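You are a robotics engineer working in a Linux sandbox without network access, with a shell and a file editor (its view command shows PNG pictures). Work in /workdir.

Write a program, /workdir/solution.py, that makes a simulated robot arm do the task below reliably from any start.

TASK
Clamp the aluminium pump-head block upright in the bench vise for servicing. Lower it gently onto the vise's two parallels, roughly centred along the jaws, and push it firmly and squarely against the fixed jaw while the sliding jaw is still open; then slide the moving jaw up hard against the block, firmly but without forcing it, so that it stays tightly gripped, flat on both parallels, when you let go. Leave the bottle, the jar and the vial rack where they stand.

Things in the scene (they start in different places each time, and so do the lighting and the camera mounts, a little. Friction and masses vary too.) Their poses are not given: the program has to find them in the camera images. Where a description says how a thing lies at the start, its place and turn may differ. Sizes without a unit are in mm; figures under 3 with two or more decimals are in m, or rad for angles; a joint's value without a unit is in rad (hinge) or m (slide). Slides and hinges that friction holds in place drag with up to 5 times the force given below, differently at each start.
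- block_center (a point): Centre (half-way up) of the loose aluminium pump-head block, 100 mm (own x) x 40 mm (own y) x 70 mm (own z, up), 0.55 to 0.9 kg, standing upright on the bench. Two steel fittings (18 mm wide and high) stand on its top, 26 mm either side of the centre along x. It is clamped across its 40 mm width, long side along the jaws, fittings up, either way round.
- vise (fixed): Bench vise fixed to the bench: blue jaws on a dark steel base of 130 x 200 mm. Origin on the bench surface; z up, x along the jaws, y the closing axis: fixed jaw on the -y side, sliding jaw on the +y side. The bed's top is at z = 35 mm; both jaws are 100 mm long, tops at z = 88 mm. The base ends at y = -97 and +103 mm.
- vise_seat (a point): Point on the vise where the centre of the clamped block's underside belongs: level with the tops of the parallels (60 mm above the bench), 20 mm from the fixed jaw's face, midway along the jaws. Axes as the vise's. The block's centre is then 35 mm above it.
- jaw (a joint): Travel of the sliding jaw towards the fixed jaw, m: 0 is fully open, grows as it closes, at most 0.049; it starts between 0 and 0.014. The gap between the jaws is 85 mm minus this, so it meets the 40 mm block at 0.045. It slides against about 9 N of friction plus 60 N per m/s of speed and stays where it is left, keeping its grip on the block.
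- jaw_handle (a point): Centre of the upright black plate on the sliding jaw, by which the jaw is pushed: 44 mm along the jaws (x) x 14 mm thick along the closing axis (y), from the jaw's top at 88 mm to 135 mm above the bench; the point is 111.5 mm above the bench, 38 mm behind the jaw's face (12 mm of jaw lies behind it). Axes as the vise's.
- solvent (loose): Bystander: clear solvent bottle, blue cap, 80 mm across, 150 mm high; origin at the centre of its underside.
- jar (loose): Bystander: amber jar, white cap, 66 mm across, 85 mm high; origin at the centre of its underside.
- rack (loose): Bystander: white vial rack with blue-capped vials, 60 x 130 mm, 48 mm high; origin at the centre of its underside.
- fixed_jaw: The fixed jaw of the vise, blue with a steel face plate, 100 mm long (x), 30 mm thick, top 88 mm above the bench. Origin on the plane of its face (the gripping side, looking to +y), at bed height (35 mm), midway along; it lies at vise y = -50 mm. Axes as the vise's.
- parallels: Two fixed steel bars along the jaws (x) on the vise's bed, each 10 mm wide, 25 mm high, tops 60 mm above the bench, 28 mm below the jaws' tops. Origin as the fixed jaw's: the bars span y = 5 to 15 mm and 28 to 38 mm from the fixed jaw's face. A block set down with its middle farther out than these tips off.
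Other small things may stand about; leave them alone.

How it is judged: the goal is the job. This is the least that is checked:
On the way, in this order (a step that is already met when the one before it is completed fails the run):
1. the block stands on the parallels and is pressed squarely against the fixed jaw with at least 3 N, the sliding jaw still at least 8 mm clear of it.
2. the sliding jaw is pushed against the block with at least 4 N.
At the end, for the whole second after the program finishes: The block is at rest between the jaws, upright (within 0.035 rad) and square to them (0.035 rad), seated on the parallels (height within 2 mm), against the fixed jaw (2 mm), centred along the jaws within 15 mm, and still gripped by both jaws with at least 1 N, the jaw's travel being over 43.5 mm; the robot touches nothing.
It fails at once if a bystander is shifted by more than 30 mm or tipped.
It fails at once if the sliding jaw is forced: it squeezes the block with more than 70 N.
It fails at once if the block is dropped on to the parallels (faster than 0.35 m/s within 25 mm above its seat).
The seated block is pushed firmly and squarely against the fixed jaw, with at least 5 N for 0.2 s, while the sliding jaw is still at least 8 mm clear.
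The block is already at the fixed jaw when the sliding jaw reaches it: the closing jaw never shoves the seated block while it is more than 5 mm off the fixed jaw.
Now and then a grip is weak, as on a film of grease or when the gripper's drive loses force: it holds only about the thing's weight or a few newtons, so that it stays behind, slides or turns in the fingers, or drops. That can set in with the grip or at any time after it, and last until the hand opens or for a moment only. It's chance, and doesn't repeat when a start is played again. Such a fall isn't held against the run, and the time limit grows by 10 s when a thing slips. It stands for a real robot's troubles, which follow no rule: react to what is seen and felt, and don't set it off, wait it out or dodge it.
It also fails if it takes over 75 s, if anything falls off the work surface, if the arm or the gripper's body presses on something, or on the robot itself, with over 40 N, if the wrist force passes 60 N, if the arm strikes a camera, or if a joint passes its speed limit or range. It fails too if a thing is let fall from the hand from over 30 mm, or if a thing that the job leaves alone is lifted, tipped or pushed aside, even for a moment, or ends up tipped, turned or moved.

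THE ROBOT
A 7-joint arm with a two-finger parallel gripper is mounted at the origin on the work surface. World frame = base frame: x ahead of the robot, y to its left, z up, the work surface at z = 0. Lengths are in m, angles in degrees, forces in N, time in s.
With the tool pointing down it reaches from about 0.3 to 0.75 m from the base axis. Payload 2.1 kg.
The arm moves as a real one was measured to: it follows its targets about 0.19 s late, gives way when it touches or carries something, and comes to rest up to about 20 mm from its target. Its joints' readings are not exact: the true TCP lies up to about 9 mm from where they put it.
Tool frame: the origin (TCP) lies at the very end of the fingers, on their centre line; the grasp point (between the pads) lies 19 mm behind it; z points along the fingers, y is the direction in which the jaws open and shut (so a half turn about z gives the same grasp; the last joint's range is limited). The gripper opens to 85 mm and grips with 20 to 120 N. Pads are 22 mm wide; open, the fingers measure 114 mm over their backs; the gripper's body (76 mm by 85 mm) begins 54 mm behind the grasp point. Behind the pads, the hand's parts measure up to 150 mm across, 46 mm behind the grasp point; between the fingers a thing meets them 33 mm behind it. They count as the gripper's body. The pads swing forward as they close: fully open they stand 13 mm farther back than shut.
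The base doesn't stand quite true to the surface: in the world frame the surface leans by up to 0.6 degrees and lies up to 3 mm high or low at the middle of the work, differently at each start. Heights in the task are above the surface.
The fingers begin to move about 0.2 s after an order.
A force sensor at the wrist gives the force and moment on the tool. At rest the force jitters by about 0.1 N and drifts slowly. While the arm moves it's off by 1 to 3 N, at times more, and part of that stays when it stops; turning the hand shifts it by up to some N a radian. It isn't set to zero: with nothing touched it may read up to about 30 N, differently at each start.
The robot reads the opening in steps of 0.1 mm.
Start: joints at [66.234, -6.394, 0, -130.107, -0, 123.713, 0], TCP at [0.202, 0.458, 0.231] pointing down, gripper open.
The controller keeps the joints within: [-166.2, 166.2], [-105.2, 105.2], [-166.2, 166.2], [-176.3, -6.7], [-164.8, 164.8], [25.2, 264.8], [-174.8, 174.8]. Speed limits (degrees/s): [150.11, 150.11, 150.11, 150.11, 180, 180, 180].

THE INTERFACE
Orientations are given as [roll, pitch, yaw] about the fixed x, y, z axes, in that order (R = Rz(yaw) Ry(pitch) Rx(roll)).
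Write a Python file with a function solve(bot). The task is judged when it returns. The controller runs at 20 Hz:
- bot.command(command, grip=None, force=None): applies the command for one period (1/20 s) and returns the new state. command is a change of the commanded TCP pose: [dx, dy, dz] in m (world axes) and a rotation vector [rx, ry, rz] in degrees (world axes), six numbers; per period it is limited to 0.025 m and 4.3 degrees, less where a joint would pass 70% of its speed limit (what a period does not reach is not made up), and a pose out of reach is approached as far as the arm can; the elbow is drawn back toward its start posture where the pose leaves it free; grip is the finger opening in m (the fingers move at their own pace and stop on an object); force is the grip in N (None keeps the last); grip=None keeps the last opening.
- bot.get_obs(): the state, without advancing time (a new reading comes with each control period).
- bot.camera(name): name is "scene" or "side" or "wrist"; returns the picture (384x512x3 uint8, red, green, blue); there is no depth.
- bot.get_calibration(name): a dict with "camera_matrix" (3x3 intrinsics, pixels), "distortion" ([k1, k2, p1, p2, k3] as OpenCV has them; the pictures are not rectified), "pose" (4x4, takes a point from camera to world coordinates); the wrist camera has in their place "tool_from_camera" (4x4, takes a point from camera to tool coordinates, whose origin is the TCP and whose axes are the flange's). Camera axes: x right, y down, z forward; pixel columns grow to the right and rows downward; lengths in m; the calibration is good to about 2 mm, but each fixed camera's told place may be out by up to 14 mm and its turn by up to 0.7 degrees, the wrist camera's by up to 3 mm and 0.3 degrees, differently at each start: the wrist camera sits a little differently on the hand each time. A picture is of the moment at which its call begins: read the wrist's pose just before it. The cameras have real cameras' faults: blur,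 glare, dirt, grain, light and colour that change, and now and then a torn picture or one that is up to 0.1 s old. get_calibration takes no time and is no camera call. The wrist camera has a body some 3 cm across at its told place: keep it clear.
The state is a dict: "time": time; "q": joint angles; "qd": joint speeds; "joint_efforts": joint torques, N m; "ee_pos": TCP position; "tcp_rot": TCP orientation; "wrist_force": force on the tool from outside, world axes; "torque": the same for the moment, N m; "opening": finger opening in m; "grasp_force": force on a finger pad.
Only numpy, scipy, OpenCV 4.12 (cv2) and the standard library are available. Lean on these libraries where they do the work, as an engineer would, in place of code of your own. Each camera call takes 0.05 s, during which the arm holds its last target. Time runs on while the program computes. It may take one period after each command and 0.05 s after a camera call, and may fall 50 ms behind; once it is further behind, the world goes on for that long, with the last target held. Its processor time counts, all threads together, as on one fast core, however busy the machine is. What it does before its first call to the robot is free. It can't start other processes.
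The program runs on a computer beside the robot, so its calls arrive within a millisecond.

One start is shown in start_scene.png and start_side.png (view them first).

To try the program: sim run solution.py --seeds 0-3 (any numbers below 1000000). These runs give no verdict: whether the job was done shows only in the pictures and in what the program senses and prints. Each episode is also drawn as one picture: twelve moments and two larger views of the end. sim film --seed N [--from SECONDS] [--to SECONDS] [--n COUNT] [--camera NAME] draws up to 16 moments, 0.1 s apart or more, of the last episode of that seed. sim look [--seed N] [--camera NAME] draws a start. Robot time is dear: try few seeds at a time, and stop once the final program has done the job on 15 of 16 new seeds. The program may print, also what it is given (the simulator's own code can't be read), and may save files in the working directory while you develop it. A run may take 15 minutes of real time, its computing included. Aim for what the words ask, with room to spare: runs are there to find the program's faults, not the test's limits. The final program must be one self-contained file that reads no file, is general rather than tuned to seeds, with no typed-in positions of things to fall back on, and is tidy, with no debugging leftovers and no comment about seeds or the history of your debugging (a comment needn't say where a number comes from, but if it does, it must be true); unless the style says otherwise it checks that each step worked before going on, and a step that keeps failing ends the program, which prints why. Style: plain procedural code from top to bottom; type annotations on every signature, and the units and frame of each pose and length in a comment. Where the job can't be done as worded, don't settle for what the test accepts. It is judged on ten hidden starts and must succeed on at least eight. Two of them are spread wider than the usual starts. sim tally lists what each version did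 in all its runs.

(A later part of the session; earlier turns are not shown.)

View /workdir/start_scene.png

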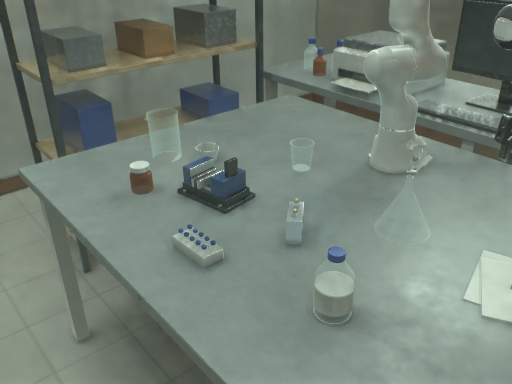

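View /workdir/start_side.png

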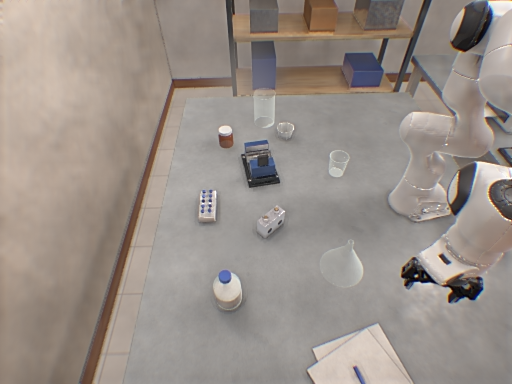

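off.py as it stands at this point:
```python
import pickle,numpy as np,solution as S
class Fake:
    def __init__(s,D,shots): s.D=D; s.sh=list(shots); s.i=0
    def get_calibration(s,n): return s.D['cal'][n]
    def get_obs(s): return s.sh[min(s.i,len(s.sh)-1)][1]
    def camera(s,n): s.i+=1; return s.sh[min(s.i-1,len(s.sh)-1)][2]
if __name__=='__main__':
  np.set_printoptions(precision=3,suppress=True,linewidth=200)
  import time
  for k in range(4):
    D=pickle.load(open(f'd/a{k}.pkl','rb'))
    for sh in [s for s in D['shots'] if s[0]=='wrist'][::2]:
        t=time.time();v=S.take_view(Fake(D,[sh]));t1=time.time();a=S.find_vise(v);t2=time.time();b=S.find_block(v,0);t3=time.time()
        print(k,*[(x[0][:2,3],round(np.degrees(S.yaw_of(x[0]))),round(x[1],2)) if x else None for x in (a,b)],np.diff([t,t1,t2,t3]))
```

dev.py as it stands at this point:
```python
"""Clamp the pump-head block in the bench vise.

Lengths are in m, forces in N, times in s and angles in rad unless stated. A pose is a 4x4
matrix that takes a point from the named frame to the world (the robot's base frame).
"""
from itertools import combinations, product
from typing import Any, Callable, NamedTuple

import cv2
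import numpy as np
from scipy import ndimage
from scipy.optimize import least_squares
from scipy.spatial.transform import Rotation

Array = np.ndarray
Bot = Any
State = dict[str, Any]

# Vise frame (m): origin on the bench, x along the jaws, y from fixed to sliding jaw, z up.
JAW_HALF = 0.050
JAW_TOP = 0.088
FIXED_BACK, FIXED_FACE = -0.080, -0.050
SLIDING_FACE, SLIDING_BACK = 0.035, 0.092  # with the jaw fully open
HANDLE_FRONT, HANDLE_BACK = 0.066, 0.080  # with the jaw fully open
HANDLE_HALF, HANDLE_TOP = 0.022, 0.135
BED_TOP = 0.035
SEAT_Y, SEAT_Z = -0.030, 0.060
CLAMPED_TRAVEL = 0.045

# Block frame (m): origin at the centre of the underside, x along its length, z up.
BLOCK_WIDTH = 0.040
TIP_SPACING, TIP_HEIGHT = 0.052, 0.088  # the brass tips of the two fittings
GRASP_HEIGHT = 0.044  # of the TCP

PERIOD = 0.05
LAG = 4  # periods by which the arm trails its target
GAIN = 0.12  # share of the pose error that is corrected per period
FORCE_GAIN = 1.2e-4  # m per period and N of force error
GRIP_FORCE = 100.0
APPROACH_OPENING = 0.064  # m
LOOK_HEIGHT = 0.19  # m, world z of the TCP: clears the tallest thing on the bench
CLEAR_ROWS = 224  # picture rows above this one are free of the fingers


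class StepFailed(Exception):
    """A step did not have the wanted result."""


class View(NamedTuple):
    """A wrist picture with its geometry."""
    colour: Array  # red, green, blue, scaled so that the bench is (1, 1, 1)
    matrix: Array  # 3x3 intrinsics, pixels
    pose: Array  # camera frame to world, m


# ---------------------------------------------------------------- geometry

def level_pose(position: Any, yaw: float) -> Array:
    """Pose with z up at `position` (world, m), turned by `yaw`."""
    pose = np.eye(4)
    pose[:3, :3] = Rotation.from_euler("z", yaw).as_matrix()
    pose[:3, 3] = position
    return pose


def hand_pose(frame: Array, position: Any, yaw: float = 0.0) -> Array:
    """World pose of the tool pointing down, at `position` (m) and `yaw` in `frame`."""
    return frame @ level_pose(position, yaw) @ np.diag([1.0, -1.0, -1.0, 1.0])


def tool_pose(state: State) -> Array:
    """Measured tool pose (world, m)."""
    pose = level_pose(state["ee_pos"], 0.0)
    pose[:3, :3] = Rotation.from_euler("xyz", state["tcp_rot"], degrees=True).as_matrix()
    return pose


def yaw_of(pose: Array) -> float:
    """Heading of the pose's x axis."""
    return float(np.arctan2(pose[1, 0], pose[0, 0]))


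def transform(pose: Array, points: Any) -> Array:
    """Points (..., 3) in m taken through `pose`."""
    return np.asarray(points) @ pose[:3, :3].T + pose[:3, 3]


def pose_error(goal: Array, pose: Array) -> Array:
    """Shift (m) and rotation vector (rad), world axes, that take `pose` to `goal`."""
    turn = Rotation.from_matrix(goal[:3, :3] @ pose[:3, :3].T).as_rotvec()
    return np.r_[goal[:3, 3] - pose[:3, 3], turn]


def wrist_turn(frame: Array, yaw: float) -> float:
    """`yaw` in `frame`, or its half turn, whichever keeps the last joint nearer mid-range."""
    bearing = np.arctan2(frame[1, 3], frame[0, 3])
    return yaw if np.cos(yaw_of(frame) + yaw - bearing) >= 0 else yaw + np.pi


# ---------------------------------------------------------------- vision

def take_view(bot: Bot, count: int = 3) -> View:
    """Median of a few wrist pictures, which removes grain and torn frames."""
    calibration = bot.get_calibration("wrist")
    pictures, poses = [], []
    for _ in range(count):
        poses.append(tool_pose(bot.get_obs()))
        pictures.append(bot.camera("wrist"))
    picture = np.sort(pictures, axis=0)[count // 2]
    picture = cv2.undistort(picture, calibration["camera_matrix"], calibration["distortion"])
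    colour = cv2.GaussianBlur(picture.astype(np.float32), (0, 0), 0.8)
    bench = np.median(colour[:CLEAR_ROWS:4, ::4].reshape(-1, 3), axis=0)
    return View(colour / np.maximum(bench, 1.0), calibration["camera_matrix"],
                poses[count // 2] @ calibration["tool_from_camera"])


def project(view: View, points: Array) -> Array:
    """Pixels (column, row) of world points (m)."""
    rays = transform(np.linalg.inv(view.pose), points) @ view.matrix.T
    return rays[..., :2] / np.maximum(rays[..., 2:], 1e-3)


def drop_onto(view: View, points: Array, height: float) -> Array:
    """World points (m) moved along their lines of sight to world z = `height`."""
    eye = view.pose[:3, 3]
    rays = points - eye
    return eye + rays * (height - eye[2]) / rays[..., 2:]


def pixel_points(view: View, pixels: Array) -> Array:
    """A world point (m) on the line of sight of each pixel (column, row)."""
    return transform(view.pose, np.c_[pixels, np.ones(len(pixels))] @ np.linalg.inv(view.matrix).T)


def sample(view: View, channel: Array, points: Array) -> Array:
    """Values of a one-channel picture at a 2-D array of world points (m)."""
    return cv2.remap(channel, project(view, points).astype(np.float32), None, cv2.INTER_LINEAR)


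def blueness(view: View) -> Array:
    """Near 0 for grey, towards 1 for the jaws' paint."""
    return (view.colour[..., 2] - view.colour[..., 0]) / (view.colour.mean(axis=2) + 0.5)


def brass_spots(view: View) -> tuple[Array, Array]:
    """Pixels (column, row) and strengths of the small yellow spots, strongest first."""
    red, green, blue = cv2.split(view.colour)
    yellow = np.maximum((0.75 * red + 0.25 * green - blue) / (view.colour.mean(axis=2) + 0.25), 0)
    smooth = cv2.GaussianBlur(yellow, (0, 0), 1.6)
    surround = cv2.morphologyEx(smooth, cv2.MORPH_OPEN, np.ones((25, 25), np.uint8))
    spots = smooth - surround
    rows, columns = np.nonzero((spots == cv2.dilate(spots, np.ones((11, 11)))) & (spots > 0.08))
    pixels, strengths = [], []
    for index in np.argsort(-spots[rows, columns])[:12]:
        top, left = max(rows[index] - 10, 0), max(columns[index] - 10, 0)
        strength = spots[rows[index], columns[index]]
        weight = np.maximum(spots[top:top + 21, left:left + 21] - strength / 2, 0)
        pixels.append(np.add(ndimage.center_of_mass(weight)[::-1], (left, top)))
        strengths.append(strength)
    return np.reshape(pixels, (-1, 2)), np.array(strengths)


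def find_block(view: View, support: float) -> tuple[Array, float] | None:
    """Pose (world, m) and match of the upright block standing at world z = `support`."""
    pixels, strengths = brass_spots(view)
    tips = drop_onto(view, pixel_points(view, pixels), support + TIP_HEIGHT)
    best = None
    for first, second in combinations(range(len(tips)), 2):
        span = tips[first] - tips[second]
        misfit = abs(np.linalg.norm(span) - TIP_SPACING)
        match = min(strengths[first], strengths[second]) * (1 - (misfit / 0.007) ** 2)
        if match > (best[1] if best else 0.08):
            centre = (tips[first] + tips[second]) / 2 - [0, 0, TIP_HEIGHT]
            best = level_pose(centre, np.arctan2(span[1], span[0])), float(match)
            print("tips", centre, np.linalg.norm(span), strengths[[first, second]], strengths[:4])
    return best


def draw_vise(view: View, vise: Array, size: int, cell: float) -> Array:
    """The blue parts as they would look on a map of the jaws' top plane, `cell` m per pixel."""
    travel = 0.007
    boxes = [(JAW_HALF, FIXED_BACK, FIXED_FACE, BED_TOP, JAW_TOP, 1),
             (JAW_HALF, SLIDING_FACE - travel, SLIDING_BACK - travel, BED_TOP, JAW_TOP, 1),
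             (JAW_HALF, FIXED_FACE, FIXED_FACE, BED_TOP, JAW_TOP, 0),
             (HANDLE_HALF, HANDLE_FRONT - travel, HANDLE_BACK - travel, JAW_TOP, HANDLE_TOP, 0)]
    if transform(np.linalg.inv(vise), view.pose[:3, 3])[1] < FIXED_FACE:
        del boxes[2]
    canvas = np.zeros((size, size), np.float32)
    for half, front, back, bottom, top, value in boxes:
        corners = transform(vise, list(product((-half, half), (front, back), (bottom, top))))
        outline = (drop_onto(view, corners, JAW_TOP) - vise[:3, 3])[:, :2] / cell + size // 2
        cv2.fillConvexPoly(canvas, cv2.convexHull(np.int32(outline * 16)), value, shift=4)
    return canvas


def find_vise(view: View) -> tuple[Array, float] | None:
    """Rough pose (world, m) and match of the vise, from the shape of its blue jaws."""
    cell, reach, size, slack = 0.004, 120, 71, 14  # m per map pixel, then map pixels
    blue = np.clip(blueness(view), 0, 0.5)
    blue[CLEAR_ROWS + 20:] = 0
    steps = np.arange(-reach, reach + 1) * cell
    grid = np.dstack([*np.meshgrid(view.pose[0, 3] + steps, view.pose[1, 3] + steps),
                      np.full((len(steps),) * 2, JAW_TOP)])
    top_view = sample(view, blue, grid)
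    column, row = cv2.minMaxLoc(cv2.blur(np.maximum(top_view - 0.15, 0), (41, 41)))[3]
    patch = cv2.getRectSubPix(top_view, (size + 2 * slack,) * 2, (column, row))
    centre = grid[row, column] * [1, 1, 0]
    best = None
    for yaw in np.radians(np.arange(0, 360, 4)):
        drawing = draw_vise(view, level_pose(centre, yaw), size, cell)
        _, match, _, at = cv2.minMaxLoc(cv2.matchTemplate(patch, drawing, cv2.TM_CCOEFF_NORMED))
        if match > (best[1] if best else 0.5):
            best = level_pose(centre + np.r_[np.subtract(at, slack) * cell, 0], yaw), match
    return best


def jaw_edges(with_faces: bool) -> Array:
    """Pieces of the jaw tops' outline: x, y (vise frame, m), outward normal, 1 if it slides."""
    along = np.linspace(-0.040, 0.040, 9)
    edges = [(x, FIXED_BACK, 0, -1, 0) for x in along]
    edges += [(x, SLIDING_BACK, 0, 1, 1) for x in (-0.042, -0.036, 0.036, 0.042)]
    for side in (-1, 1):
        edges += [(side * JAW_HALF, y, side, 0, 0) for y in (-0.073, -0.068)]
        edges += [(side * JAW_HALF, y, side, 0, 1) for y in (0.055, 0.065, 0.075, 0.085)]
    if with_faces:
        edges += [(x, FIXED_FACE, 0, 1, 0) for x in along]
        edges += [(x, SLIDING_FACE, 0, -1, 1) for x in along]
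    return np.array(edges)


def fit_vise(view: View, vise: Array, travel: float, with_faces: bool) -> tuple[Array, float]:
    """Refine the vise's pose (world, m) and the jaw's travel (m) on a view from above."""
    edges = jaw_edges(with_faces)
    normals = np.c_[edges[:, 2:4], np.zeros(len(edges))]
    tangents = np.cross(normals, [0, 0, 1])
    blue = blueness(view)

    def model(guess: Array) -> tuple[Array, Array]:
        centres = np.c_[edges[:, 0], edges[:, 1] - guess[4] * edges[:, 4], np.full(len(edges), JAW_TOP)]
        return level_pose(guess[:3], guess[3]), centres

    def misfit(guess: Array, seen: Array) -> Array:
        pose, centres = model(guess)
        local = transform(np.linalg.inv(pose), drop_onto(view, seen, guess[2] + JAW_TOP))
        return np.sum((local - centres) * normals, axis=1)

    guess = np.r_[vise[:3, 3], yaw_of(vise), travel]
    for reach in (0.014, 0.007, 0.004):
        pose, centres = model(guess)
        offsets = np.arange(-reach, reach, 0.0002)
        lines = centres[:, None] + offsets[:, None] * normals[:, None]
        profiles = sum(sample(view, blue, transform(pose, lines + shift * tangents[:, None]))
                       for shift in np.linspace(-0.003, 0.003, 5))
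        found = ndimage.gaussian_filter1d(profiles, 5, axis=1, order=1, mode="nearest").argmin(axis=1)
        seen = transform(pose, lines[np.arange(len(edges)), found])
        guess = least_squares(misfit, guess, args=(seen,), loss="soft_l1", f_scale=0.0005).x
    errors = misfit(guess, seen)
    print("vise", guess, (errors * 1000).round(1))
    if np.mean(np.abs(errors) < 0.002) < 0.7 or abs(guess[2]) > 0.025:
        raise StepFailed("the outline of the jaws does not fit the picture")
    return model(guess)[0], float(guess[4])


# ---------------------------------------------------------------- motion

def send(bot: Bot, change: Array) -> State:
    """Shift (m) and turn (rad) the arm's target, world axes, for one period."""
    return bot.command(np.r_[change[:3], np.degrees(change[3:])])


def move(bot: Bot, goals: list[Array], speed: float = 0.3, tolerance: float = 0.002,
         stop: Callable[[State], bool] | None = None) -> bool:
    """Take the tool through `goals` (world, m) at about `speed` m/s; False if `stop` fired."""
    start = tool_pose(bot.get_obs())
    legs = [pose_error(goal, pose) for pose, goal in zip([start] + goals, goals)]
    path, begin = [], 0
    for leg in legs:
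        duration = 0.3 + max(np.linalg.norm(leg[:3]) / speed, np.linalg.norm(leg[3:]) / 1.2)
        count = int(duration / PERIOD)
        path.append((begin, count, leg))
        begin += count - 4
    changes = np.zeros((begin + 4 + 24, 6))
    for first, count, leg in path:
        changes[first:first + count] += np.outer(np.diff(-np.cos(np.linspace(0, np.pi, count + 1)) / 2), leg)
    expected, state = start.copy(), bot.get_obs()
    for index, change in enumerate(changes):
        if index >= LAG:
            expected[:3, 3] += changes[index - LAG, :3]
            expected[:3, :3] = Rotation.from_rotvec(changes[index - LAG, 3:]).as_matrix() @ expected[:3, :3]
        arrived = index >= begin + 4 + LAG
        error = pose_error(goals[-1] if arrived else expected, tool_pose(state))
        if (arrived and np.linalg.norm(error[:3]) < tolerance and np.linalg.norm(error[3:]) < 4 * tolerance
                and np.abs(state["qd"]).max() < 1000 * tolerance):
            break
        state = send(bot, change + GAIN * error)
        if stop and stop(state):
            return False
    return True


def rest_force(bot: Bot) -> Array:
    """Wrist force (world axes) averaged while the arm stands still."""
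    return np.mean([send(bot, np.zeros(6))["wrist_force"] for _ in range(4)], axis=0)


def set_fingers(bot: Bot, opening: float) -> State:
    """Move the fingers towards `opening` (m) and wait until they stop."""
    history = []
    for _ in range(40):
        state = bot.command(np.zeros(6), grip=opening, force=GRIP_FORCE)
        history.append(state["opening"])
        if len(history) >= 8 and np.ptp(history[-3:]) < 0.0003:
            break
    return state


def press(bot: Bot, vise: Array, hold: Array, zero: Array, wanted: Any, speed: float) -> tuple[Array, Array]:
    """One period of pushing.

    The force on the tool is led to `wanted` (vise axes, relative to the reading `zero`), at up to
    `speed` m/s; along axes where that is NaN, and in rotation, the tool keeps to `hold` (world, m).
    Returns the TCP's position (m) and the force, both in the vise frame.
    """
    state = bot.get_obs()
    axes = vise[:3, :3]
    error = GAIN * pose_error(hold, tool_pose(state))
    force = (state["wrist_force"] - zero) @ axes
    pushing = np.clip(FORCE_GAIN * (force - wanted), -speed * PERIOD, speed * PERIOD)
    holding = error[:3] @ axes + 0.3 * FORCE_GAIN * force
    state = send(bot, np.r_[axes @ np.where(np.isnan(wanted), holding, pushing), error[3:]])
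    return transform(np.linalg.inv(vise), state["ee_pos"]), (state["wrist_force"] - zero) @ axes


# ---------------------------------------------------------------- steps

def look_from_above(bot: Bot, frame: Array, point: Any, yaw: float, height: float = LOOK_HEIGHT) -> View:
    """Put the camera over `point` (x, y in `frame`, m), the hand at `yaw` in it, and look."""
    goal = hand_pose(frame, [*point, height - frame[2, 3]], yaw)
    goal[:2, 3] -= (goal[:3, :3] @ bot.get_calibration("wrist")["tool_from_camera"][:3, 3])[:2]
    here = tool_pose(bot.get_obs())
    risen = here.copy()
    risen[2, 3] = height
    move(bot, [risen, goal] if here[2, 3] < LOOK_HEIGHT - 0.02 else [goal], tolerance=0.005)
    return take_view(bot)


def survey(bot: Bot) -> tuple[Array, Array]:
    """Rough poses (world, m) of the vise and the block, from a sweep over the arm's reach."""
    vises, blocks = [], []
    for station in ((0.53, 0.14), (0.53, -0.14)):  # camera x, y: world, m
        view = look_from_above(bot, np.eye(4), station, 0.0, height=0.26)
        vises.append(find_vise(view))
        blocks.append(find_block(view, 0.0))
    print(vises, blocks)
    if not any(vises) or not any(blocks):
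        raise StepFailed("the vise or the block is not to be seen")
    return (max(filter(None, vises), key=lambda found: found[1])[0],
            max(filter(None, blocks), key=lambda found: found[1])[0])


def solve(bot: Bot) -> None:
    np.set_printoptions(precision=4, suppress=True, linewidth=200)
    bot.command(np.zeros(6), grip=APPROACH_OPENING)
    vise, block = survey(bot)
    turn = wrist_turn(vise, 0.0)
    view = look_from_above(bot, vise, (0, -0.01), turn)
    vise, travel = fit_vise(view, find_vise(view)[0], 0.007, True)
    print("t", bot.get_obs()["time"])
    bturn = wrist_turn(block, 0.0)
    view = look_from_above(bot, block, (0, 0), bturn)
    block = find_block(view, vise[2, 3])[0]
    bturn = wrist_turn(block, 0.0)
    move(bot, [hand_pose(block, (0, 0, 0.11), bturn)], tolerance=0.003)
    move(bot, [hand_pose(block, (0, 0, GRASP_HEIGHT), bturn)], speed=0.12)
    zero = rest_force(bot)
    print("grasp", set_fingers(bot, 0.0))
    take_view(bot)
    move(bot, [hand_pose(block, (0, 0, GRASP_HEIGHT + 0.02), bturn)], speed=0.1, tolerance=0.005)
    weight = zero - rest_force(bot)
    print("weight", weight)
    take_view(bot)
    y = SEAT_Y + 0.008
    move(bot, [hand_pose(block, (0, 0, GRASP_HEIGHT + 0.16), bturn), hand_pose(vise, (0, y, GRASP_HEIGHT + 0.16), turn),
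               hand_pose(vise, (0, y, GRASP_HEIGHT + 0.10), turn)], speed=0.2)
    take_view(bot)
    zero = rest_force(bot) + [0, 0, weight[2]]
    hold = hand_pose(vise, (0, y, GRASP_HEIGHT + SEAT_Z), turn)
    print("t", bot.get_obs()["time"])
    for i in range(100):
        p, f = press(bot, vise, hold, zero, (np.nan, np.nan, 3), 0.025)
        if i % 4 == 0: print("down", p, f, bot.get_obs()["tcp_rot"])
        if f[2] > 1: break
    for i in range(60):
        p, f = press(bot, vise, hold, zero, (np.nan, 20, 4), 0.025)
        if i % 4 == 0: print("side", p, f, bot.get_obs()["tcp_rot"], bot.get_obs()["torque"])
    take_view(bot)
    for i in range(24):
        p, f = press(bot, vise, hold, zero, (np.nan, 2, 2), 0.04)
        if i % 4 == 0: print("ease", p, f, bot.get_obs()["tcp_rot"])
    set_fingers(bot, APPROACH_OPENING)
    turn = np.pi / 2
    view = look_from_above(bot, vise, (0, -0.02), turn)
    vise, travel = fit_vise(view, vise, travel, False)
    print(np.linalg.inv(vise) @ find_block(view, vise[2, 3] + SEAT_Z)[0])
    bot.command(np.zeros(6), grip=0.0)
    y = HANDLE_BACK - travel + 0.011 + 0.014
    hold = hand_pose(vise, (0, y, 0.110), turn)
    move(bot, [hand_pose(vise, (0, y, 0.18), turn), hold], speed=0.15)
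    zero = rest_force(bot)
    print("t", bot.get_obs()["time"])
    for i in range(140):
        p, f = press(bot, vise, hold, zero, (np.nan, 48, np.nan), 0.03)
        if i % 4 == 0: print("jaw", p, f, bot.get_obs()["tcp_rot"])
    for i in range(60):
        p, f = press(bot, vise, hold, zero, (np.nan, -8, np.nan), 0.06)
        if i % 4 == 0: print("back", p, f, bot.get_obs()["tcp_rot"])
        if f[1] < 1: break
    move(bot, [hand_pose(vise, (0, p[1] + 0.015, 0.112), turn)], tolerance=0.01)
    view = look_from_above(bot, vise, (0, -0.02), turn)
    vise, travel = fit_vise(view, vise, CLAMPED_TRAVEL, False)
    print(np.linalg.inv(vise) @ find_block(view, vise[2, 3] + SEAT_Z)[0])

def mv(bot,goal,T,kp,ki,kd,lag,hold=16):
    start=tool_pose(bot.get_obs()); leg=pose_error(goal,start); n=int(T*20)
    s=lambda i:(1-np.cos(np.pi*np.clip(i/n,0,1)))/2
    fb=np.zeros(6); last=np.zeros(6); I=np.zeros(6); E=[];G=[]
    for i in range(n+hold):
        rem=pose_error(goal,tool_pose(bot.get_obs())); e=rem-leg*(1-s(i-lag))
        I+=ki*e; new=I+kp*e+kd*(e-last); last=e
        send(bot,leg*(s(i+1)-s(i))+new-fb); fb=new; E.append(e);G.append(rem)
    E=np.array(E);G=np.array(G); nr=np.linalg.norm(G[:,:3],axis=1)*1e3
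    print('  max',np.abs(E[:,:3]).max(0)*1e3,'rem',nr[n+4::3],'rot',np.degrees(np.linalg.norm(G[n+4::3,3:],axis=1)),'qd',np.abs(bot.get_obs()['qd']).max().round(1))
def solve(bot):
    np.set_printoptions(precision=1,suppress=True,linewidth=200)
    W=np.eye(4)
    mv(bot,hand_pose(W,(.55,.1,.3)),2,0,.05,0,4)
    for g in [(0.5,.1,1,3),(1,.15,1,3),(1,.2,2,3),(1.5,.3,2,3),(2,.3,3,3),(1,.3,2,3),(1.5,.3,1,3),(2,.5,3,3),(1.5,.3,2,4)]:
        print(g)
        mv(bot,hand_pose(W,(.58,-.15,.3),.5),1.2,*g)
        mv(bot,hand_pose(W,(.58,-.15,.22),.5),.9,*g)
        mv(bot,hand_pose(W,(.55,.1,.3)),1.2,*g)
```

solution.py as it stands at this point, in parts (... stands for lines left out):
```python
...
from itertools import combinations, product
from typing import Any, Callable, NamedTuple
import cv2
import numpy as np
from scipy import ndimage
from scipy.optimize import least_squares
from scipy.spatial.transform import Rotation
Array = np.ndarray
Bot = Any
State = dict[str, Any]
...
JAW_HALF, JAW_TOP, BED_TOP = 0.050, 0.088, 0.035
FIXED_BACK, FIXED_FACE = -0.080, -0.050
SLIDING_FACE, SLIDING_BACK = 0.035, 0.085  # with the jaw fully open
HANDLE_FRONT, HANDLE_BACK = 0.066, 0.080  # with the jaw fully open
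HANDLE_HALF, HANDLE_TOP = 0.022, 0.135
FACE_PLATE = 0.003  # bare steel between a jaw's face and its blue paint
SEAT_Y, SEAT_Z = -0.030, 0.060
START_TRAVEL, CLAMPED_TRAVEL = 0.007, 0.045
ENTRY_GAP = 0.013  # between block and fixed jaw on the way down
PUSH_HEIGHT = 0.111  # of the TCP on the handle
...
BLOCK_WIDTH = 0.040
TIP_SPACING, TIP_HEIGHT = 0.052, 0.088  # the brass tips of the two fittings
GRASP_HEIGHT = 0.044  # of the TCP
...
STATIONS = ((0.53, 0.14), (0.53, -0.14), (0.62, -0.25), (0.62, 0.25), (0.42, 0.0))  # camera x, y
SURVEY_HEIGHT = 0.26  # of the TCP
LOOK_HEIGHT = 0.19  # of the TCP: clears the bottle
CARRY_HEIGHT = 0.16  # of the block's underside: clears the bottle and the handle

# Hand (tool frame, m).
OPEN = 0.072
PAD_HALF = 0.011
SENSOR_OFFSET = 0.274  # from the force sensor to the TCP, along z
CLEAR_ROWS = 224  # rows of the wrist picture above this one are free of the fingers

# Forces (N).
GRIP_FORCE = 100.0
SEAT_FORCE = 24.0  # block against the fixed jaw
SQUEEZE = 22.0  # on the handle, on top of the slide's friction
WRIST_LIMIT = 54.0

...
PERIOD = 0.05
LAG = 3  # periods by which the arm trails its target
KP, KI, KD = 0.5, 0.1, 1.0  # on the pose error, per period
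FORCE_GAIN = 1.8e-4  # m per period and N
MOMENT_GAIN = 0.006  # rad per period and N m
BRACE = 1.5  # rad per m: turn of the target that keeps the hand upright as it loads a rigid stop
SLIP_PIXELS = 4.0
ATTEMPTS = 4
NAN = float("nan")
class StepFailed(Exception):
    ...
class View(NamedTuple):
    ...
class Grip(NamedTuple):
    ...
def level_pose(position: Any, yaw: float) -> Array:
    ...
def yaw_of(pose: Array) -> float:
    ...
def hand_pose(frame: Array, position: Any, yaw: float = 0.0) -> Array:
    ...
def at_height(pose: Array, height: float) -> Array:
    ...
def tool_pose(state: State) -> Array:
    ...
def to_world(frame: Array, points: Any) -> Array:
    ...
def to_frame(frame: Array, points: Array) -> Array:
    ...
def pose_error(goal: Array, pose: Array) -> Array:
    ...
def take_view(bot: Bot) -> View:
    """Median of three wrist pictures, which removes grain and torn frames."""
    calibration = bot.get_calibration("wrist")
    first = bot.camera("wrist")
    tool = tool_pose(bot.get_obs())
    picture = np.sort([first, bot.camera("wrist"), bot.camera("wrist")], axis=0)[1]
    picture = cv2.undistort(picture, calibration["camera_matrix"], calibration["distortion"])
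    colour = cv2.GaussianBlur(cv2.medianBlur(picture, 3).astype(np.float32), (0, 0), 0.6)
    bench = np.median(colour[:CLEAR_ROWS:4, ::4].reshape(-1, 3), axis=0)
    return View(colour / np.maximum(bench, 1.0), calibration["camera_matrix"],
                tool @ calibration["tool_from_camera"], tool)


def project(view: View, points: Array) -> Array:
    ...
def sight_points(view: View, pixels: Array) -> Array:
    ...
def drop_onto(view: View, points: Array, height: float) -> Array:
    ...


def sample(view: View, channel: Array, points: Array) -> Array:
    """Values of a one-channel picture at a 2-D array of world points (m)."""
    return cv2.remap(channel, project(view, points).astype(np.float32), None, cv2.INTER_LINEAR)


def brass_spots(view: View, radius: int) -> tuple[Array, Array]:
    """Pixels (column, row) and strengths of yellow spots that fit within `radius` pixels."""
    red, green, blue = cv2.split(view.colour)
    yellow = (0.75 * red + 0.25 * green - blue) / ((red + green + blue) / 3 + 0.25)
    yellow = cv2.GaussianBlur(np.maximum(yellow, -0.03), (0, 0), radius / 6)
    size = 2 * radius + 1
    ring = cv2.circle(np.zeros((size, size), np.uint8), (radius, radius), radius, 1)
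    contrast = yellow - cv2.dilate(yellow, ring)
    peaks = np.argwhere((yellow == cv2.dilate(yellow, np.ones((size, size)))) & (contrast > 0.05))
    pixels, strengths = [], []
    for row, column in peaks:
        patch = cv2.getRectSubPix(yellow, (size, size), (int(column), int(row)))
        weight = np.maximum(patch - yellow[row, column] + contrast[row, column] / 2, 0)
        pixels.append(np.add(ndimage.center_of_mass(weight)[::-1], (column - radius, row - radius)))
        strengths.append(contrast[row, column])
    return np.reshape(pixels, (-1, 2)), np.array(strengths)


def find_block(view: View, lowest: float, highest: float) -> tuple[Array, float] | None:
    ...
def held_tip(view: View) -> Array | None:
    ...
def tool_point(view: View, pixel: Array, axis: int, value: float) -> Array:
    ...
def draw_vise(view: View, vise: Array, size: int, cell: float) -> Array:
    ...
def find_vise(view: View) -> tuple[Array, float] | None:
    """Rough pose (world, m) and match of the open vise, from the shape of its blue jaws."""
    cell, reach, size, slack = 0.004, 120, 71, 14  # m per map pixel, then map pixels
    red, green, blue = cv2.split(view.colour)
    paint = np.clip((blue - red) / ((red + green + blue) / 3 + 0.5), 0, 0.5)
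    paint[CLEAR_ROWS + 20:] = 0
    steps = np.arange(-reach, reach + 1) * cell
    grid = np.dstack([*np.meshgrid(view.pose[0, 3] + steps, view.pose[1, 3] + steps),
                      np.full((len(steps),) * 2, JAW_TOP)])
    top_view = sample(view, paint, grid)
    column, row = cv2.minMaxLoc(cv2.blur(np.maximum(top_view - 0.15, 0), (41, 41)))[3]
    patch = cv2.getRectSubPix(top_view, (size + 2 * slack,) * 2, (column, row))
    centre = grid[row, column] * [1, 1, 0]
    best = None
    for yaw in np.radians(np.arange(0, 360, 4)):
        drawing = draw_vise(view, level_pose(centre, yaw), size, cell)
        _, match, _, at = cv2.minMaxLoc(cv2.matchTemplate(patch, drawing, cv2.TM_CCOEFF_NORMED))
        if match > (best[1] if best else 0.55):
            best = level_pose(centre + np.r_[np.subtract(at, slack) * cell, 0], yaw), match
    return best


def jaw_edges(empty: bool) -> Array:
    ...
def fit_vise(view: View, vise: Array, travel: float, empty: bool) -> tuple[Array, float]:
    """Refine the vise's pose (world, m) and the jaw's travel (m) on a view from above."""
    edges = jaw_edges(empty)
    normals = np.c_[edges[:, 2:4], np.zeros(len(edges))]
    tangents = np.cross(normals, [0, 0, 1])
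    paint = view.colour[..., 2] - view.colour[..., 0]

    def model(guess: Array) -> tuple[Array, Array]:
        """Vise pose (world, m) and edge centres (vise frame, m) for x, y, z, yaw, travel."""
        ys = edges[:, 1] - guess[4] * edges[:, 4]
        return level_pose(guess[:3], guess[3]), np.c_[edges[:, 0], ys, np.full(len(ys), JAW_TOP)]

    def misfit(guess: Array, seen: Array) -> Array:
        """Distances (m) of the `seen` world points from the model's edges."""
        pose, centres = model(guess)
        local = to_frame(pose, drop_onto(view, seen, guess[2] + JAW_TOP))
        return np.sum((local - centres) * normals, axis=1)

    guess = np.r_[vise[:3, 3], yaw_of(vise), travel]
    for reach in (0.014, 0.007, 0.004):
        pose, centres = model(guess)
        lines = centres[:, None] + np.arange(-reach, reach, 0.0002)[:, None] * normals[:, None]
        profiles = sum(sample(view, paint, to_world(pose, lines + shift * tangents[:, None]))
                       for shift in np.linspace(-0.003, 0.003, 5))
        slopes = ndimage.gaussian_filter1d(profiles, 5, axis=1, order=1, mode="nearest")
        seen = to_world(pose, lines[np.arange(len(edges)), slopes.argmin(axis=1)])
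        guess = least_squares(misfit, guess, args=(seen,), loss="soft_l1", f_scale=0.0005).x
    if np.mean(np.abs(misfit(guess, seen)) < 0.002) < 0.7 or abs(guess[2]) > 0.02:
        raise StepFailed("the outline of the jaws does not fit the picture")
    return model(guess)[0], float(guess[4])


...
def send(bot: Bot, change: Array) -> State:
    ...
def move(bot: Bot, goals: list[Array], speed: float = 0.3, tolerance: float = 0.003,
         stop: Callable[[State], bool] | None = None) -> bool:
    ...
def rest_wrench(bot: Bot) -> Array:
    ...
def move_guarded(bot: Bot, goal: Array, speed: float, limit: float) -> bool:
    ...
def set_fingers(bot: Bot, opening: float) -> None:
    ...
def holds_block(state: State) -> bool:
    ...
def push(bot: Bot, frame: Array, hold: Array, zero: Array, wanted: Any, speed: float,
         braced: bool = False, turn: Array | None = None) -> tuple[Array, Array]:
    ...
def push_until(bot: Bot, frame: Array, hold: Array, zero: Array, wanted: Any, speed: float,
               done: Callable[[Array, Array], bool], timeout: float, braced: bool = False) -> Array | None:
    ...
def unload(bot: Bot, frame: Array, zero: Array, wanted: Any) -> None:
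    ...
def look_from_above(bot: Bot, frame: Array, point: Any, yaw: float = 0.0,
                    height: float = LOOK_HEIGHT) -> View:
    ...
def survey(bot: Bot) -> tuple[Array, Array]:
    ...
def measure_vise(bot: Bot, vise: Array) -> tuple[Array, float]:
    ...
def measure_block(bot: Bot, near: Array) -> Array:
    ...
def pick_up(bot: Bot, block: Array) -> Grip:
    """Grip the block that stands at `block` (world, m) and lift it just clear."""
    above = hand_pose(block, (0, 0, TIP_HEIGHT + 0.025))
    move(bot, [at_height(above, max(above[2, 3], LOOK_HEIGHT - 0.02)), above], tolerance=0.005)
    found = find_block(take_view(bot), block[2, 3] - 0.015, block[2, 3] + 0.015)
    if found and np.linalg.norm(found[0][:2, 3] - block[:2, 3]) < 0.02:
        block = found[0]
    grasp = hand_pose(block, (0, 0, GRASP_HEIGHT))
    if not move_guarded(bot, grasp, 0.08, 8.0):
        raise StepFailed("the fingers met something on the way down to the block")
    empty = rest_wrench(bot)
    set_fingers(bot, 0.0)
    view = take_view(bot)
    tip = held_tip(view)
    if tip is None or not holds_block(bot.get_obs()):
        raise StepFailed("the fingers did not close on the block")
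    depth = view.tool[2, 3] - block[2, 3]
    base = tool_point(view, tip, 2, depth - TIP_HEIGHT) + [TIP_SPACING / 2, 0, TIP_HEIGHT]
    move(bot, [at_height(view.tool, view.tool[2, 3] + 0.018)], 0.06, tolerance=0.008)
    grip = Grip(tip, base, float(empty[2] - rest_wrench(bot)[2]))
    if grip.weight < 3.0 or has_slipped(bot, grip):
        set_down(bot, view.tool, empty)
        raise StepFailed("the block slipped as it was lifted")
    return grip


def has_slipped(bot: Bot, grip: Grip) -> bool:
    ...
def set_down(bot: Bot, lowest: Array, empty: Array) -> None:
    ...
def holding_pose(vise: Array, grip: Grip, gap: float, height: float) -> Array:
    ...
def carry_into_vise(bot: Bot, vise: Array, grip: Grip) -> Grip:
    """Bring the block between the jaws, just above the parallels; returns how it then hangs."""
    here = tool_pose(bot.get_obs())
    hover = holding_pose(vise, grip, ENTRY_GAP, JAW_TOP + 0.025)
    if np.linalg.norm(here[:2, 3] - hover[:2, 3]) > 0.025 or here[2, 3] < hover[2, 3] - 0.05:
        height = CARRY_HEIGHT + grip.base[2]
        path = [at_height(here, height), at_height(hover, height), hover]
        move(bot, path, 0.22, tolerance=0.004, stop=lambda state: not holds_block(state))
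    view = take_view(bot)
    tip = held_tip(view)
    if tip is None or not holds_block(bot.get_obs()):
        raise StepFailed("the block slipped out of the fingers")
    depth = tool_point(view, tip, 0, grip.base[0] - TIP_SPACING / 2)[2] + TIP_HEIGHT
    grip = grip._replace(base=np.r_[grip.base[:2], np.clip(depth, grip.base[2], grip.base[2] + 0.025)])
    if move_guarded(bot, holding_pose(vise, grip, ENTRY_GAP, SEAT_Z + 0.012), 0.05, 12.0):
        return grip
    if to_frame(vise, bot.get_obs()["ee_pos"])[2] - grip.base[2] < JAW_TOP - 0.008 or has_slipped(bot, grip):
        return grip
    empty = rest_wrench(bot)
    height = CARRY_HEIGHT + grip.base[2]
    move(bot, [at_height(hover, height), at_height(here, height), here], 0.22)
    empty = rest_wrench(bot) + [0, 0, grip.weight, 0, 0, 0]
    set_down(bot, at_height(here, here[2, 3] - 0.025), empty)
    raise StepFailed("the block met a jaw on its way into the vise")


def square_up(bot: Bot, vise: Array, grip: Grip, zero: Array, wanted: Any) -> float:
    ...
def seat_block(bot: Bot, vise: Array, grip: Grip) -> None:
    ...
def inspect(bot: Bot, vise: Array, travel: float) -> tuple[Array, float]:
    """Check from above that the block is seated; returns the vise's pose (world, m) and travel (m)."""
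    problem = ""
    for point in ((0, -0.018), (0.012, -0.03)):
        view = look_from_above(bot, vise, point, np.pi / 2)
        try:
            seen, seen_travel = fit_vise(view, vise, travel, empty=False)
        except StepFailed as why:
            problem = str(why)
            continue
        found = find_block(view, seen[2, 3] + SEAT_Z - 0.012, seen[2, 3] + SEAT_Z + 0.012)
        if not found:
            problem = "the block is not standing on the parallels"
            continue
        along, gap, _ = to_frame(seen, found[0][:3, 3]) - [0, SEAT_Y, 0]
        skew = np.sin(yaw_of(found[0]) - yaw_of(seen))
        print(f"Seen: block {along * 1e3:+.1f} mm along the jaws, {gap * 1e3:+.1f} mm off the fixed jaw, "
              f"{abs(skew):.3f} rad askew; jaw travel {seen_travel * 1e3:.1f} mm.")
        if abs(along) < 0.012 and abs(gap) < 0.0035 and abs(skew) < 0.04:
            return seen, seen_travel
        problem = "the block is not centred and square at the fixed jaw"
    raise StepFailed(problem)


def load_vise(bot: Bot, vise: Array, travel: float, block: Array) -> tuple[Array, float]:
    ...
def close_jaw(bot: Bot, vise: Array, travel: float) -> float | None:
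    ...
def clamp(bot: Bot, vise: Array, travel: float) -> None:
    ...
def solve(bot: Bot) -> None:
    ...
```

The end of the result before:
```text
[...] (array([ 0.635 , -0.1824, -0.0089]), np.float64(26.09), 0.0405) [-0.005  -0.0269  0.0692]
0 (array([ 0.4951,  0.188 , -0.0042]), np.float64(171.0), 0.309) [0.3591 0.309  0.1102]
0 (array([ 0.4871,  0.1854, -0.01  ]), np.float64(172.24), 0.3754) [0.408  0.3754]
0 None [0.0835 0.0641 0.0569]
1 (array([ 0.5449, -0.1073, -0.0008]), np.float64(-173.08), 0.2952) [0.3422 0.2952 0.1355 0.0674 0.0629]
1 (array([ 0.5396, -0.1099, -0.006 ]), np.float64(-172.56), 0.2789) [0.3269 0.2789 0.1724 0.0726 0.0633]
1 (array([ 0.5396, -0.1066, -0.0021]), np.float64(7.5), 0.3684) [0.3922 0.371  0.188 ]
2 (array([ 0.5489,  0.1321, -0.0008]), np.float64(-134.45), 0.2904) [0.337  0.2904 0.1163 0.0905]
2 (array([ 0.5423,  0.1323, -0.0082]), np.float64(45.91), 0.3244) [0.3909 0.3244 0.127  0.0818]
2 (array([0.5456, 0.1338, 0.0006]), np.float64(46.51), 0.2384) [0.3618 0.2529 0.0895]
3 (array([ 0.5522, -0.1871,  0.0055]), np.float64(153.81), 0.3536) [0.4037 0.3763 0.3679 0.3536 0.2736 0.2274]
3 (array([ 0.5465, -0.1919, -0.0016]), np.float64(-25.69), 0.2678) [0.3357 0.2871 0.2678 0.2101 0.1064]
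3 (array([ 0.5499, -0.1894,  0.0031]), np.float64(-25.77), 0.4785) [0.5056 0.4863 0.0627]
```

```bash
cd /workdir; cat > an4.py <<'E'
import pickle,numpy as np,solution as S,cv2
from off import Fake
np.set_printoptions(precision=4,suppress=True,linewidth=200)
D=pickle.load(open('d/r11556.pkl','rb'))
V=[S.take_view(Fake(D,D['shots'][i:i+3])) for i in range(0,len(D['shots']),3)]
f=lambda r:r and (r[0][:3,3],round(np.degrees(S.yaw_of(r[0])),2),round(r[1],4))
v0=S.find_vise(V[2])[0]
for g in (1,1.6,2.2,2.8):
    G=lambda v:v._replace(colour=v.colour**g)
    a=S.fit_vise(G(V[2]),v0,.007,True);print(g,f(a),f(S.fit_vise(G(V[2]),a[0],.007,False)))
    for i,t in ((8,0),(9,.045)):
        r=S.fit_vise(G(V[i]),a[0],t,False);print('  ',f(r),S.to_frame(r[0],S.find_block(V[i],.04,.08)[0][:3,3]))
D=pickle.load(open('d/a3.pkl','rb'));o=[]
for sh in [s for s in D['shots'] if s[0]=='wrist'][:4:2]:
    v=S.take_view(Fake(D,[sh]));p,s=S.brass_spots(v,9);im=cv2.resize(np.clip(v.colour**.7*130,0,255).astype(np.uint8),None,fx=2,fy=2)
    for a,b in zip(p,s):
        if b>.1: cv2.circle(im,tuple(np.int32(a*2)),14,(255,0,0))
    o.append(im[:560])
cv2.imwrite('m.png',np.vstack(o)[...,::-1])
E
python3 an4.py
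```

View /workdir/m.png

```text
1 (array([ 0.6345, -0.1876, -0.0035]), np.float64(25.83), 0.0001) (array([ 0.6351, -0.1895, -0.0097]), np.float64(25.78), -0.0046)
   (array([ 0.6347, -0.1822, -0.0097]), np.float64(25.88), -0.005) [-0.0048 -0.0266  0.0701]
   (array([ 0.635 , -0.1824, -0.0089]), np.float64(26.09), 0.0405) [-0.005  -0.0269  0.0692]
1.6 (array([ 0.6341, -0.1861, -0.0025]), np.float64(25.81), 0.0023) (array([ 0.635 , -0.1897, -0.0119]), np.float64(25.71), -0.0059)
   (array([ 0.6347, -0.1815, -0.011 ]), np.float64(25.98), -0.0052) [-0.0052 -0.0273  0.0714]
   (array([ 0.6355, -0.1826, -0.0106]), np.float64(25.91), 0.0398) [-0.0052 -0.0265  0.0709]
2.2 (array([ 0.6345, -0.1852, -0.0026]), np.float64(25.23), 0.0036) (array([ 0.6349, -0.1895, -0.0132]), np.float64(25.71), -0.0065)
   (array([ 0.6347, -0.1811, -0.0117]), np.float64(26.08), -0.0055) [-0.0054 -0.0276  0.0721]
   (array([ 0.6356, -0.1828, -0.0119]), np.float64(25.83), 0.0395) [-0.0052 -0.0263  0.0723]
2.8 (array([ 0.6346, -0.1852, -0.0038]), np.float64(25.19), 0.0036) (array([ 0.6349, -0.1891, -0.0139]), np.float64(25.8), -0.0066)
   (array([ 0.6347, -0.181 , -0.0124]), np.float64(26.14), -0.0057) [-0.0055 -0.0277  0.0728]
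   (array([ 0.6356, -0.1827, -0.0134]), np.float64(25.75), 0.0393) [-0.0052 -0.0264  0.0738]
```

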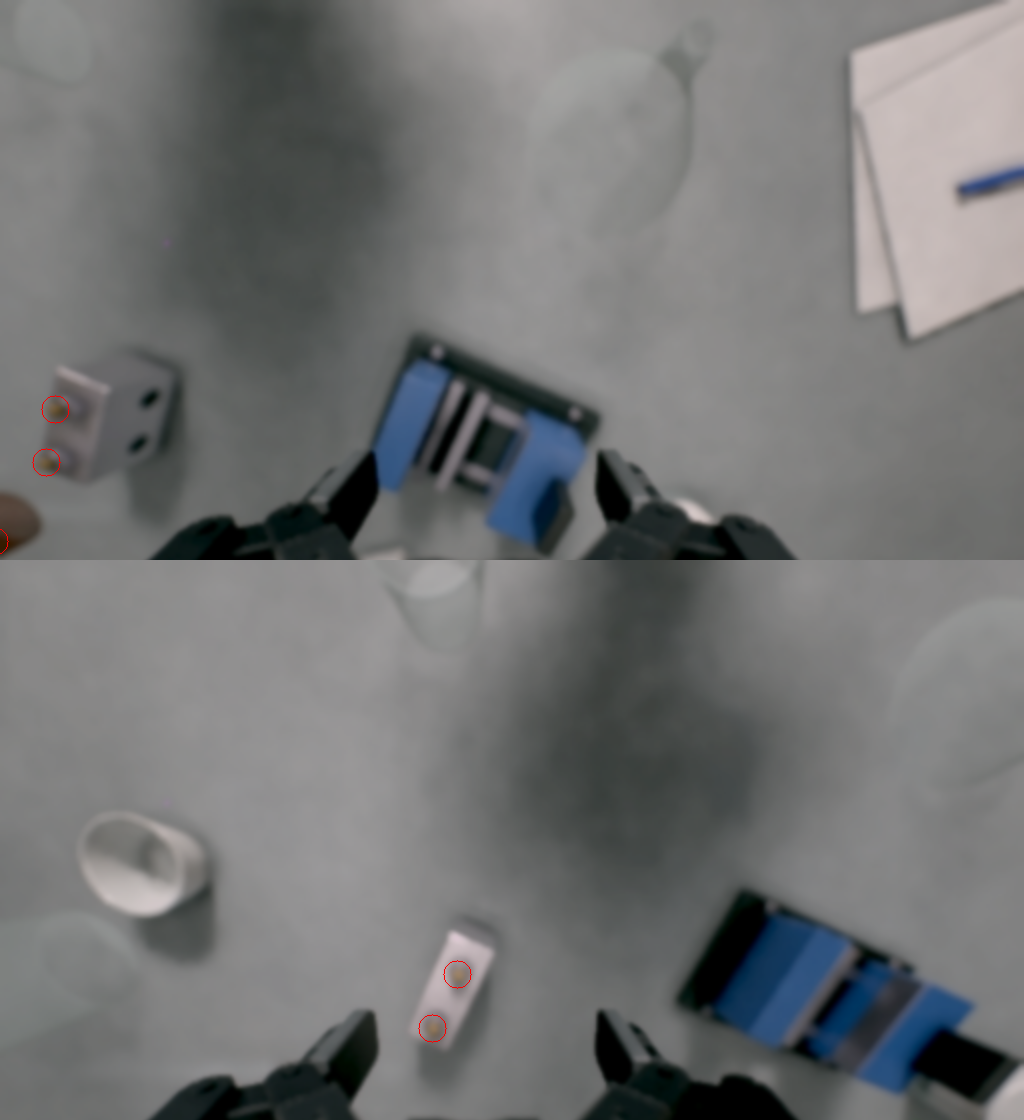

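```bash
cd /workdir; python3 - <<'E'
s=open('solution.py').read()
def rep(a,b):
    global s
    assert s.count(a)==1,a
    s=s.replace(a,b)
rep('''CLEAR_ROWS = 224  # rows of the wrist picture above this one are free of the fingers
''','''FINGER_ROW, PALM_ROW = 224, 275  # rows of the wrist picture at which fingers and palm begin
''')
rep("colour[:CLEAR_ROWS:4","colour[:FINGER_ROW:4")
rep('''    for row, column in peaks:
''','''    for row, column in peaks:
        if not (3 < row < PALM_ROW and 3 < column < yellow.shape[1] - 4):
            continue
''')
rep('''    red, green, blue = cv2.split(view.colour)
    paint = np.clip((blue - red) / ((red + green + blue) / 3 + 0.5), 0, 0.5)
    paint[CLEAR_ROWS + 20:] = 0
''','''    paint = np.clip(blueness(view), 0, 0.5)
    paint[PALM_ROW:] = 0
''')
rep('''def brass_spots(''','''def blueness(view: View) -> Array:
    """A picture that is near 0 for grey things and towards 1 for the jaws' paint."""
    red, green, blue = cv2.split(view.colour)
    return (blue - red) / ((red + green + blue) / 3 + 0.5)


def brass_spots(''')
rep("paint = view.colour[..., 2] - view.colour[..., 0]","paint = blueness(view)")
rep('''    """Refine the vise's pose (world, m) and the jaw's travel (m) on a view from above."""
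''','''    """Refine the vise's pose (world, m) and the jaw's travel (m) on a view from above.

    Blur moves all edges inwards alike. The inner edges of an `empty` vise tell that from a change
    of distance; without them the height of `vise` is kept.
    """
''')
rep('''        """Distances (m) of the `seen` world points from the model's edges."""''','''        """Distances (m) of the `seen` world points from the model's edges, inset by guess[5]."""''')
rep('''        return np.sum((local - centres) * normals, axis=1)
''','''        height_pull = (guess[2] - vise[2, 3]) * (0.05 if empty else 5.0)
        return np.r_[np.sum((local - centres) * normals, axis=1) + guess[5], height_pull]
''')
rep("yaw_of(vise), travel]","yaw_of(vise), travel, 0.0]")
rep('''        try:
            seen, seen_travel = fit_vise(view, vise, travel, empty=False)
        except StepFailed as why:
            problem = str(why)
            continue
        found = find_block(view, seen[2, 3] + SEAT_Z - 0.012, seen[2, 3] + SEAT_Z + 0.012)
        if not found:
            problem = "the block is not standing on the parallels"
            continue
''','''        found = find_block(view, vise[2, 3] + SEAT_Z - 0.012, vise[2, 3] + SEAT_Z + 0.012)
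        if not found:
            problem = "the block is not standing on the parallels"
            continue
        try:
            seen, seen_travel = fit_vise(view, at_height(vise, found[0][2, 3] - SEAT_Z), travel, empty=False)
        except StepFailed as why:
            problem = str(why)
            continue
''')
rep("    empty = rest_wrench(bot)\n    height = CARRY","    height = CARRY")
open('solution.py','w').write(s)
E
cat > an4.py <<'E'
import pickle,numpy as np,solution as S,cv2
from off import Fake
np.set_printoptions(precision=4,suppress=True,linewidth=200)
D=pickle.load(open('d/r11556.pkl','rb'))
V=[S.take_view(Fake(D,D['shots'][i:i+3])) for i in range(0,len(D['shots']),3)]
f=lambda r:r and (r[0][:3,3],round(np.degrees(S.yaw_of(r[0])),2),round(r[1],4))
a=S.fit_vise(V[2],S.find_vise(V[2])[0],.007,True);print(f(a))
for i,t in ((8,0),(9,.045)):
    b=S.find_block(V[i],.04,.08)[0]
    r=S.fit_vise(V[i],S.at_height(a[0],b[2,3]-.06),t,False);print('  ',f(r),S.to_frame(r[0],b[:3,3]))
E
python3 an4.py; cat solution.py wrap.txt > dev.py; sim run dev.py --seeds 2-5
```

```text
(array([ 0.635 , -0.1893, -0.0104]), np.float64(25.87), -0.0039)
   (array([ 0.6342, -0.1827,  0.0004]), np.float64(25.79), -0.0019) [-0.0042 -0.0264  0.06  ]
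   (array([ 0.6339, -0.1817,  0.0004]), np.float64(26.15), 0.0421) [-0.0043 -0.028   0.06  ]
seed 2: ran (50.7 s, 0.1 s of it while the program computed)
  peaks (forces smoothed over 0.04 s; joint_speed as a share of its limit): {'wrist_N': 14.98, 'joint_speed': 0.43}
  printed:
           find_vise [560.2 210.9 0.0 -24.0] 0.8685
           find_block [544.3 -110.0 1.1 -173.2] 0.3160
           find_vise [555.6 201.0 0.0 -20.0] 0.8069
           find_block [539.2 -112.5 -4.9 -173.1] 0.2977
           find_vise [564.5 213.6 0.0 -24.0] 0.8837
           fit_vise [560.4 207.3 -17.0 -23.4] 0.0043
           find_block [540.0 -110.9 -2.9 -172.5] 0.3234
           find_block [540.1 -107.5 -4.0 -172.3] 0.4140
      10.7 move_guarded True
      12.9 pick_up [240.1351 226.0685] [0.0016 0.0003 0.0422] 8.2282
    Trying again: the block slipped out of the fingers.
           find_block [551.0 -108.7 -3.4 -171.6] 0.3622
           find_block [551.4 -105.5 -4.9 -171.7] 0.4233
      18.9 move_guarded True
      21.1 pick_up [239.8852 225.2798] [0.001  0.0004 0.0421] 8.1820
      25.9 move_guarded False
      25.9 carry_into_vise [239.8852 225.2798] [0.001  0.0004 0.0421] 8.1820
      27.1 push_until [ 0.0005 -0.0245  0.1162]
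      28.1 push_until [ 0.0004 -0.0248  0.116 ]
      29.1 push_until [ 0.0005 -0.0247  0.116 ]
    Trying again: the block did not come to rest at the fixed jaw.
           find_block [551.9 181.5 58.0 156.2] 0.4643
           find_block [551.8 183.5 60.1 156.7] 0.4152
      35.1 move_guarded True
      37.3 pick_up [240.1344 219.9729] [-0.0021  0.0002  0.0423] 8.3114
      38.1 move_guarded False
      38.1 carry_into_vise [240.1344 219.9729] [-0.0021  0.0002  0.0424] 8.3114
      39.3 push_until [ 0.0019 -0.0231  0.1195]
      39.9 push_until [ 0.0022 -0.0237  0.1195]
      40.8 push_until [ 0.0021 -0.0236  0.1195]
    Trying again: the block did not come to rest at the fixed jaw.
           find_block [551.8 182.1 58.7 155.8] 0.4588
           find_block [551.7 184.2 60.3 156.1] 0.4352
      46.0 move_guarded True
      48.6 push_until [0.554  0.1845 0.1197]
    Trying again: the block slipped as it was lifted.
    Stopped: the block is not seated after 4 attempts.
    saved 47580
seed 3: ran (9.65 s, 0.1 s of it while the program computed)
  peaks (forces smoothed over 0.04 s; joint_speed as a share of its limit): {'wrist_N': 2.35, 'joint_speed': 0.26}
  printed:
           find_vise [552.2 -217.1 0.0 4.0] 0.7617
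           find_block [495.0 184.3 -2.3 171.2] 0.3351
           find_vise [547.6 -215.0 0.0 4.0] 0.8823
           find_block [487.8 186.8 -15.1 171.9] 0.2945
           find_vise [546.9 -215.5 0.0 4.0] 0.8762
    Looking again: the outline of the jaws does not fit the picture.
           find_vise [547.2 -213.0 0.0 4.0] 0.8823
    Looking again: the outline of the jaws does not fit the picture.
           find_vise [547.3 -214.0 0.0 4.0] 0.8831
    Looking again: the outline of the jaws does not fit the picture.
           find_vise [546.6 -212.0 0.0 4.0] 0.8759
    Looking again: the outline of the jaws does not fit the picture.
    Stopped: the vise cannot be measured.
    saved 7605
seed 4: ran (57.25 s, 0.15 s of it while the program computed)
  peaks (forces smoothed over 0.04 s; joint_speed as a share of its limit): {'wrist_N': 17.36, 'joint_speed': 0.41}
  printed:
           find_vise [572.2 146.9 0.0 -24.0] 0.9017
           find_block [551.9 -192.9 5.0 -27.1] 0.3661
           find_vise [563.6 137.0 0.0 -24.0] 0.8566
           find_block [545.7 -194.7 2.9 154.2] 0.2495
           find_vise [572.9 149.2 0.0 -24.0] 0.8825
    Looking again: the outline of the jaws does not fit the picture.
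           find_vise [570.1 149.3 0.0 -24.0] 0.8870
           fit_vise [568.8 142.0 -19.7 -23.7] 0.0016
           find_block [543.7 -193.4 2.3 154.4] 0.3085
           find_block [545.2 -190.3 -1.2 154.4] 0.4614
      11.6 move_guarded True
      13.8 pick_up [239.0698 224.4817] [0.0005 0.0008 0.0419] 7.4318
      18.7 move_guarded False
      18.7 carry_into_vise [239.0698 224.4817] [0.0005 0.0008 0.0426] 7.4318
      19.6 push_until [-0.0004 -0.0195  0.1197]
      20.2 push_until [ 0.0004 -0.0207  0.1195]
      20.9 push_until [ 0.0004 -0.0206  0.1195]
    Trying again: the block did not come to rest at the fixed jaw.
           find_block [560.6 120.2 58.9 156.4] 0.4809
           find_block [561.5 122.1 58.6 156.3] 0.4626
      27.1 move_guarded True
      29.2 pick_up [239.2029 218.8164] [-0.0028  0.0007  0.0424] 7.5223
      30.1 move_guarded False
      30.1 carry_into_vise [239.2029 218.8164] [-0.0028  0.0007  0.0425] 7.5223
      31.1 push_until [ 0.0004 -0.0204  0.1206]
      31.2 push_until [ 0.0005 -0.0204  0.1206]
      32.0 push_until [ 0.0004 -0.0204  0.1206]
    Trying again: the block did not come to rest at the fixed jaw.
           find_block [558.3 120.5 59.9 156.1] 0.4824
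           find_block [559.3 122.5 58.3 155.9] 0.4587
      38.1 move_guarded True
      40.3 pick_up [239.3046 218.8846] [-0.0028  0.0007  0.0424] 7.4500
      41.1 move_guarded False
      41.1 carry_into_vise [239.3046 218.8846] [-0.0028  0.0007  0.0426] 7.4500
      42.0 push_until [ 0.002  -0.0218  0.1204]
      42.5 push_until [ 0.0019 -0.0219  0.1202]
      43.8 push_until [ 0.0018 -0.0217  0.1202]
    Trying again: the block did not come to rest at the fixed jaw.
           find_block [558.9 118.7 58.9 156.1] 0.4828
           find_block [559.6 120.8 58.8 155.8] 0.4665
      49.8 move_guarded True
      52.0 pick_up [239.3076 219.4213] [-0.0025  0.0007  0.0423] 7.7065
      52.8 move_guarded False
      52.8 carry_into_vise [239.3076 219.4213] [-0.0025  0.0007  0.0429] 7.7065
      53.6 push_until [ 0.0017 -0.0217  0.1208]
      54.1 push_until [ 0.0021 -0.022   0.1207]
      55.2 push_until [ 0.002  -0.0219  0.1207]
    Trying again: the block did not come to rest at the fixed jaw.
    Stopped: the block is not seated after 4 attempts.
    saved 87614
seed 5: ran (10.15 s, 0.15 s of it while the program computed)
  peaks (forces smoothed over 0.04 s; joint_speed as a share of its limit): {'wrist_N': 1.91, 'joint_speed': 0.26}
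  printed:
           find_vise [536.2 -313.1 0.0 -24.0] 0.6881
           find_block [652.5 260.4 -3.0 155.0] 0.3345
           find_vise [539.7 -315.0 0.0 -12.0] 0.8035
           find_block [649.2 264.5 -12.6 -23.5] 0.3694
           find_vise [539.4 -312.2 0.0 -12.0] 0.8603
    Looking again: the outline of the jaws does not fit the picture.
           find_vise [540.0 -312.6 0.0 -12.0] 0.8536
    Looking again: the outline of the jaws does not fit the picture.
           find_vise [539.7 -308.9 0.0 -12.0] 0.8552
    Looking again: the outline of the jaws does not fit the picture.
           find_vise [542.5 -310.1 0.0 -12.0] 0.8602
    Looking again: the outline of the jaws does not fit the picture.
    Stopped: the vise cannot be measured.
    saved 95487
seed 2 drawn, picture: /workdir/pics/film_11_2.png
seed 3 drawn, picture: /workdir/pics/film_11_3.png
seed 4 drawn, picture: /workdir/pics/film_11_4.png
seed 5 drawn, picture: /workdir/pics/film_11_5.png
4 run
```

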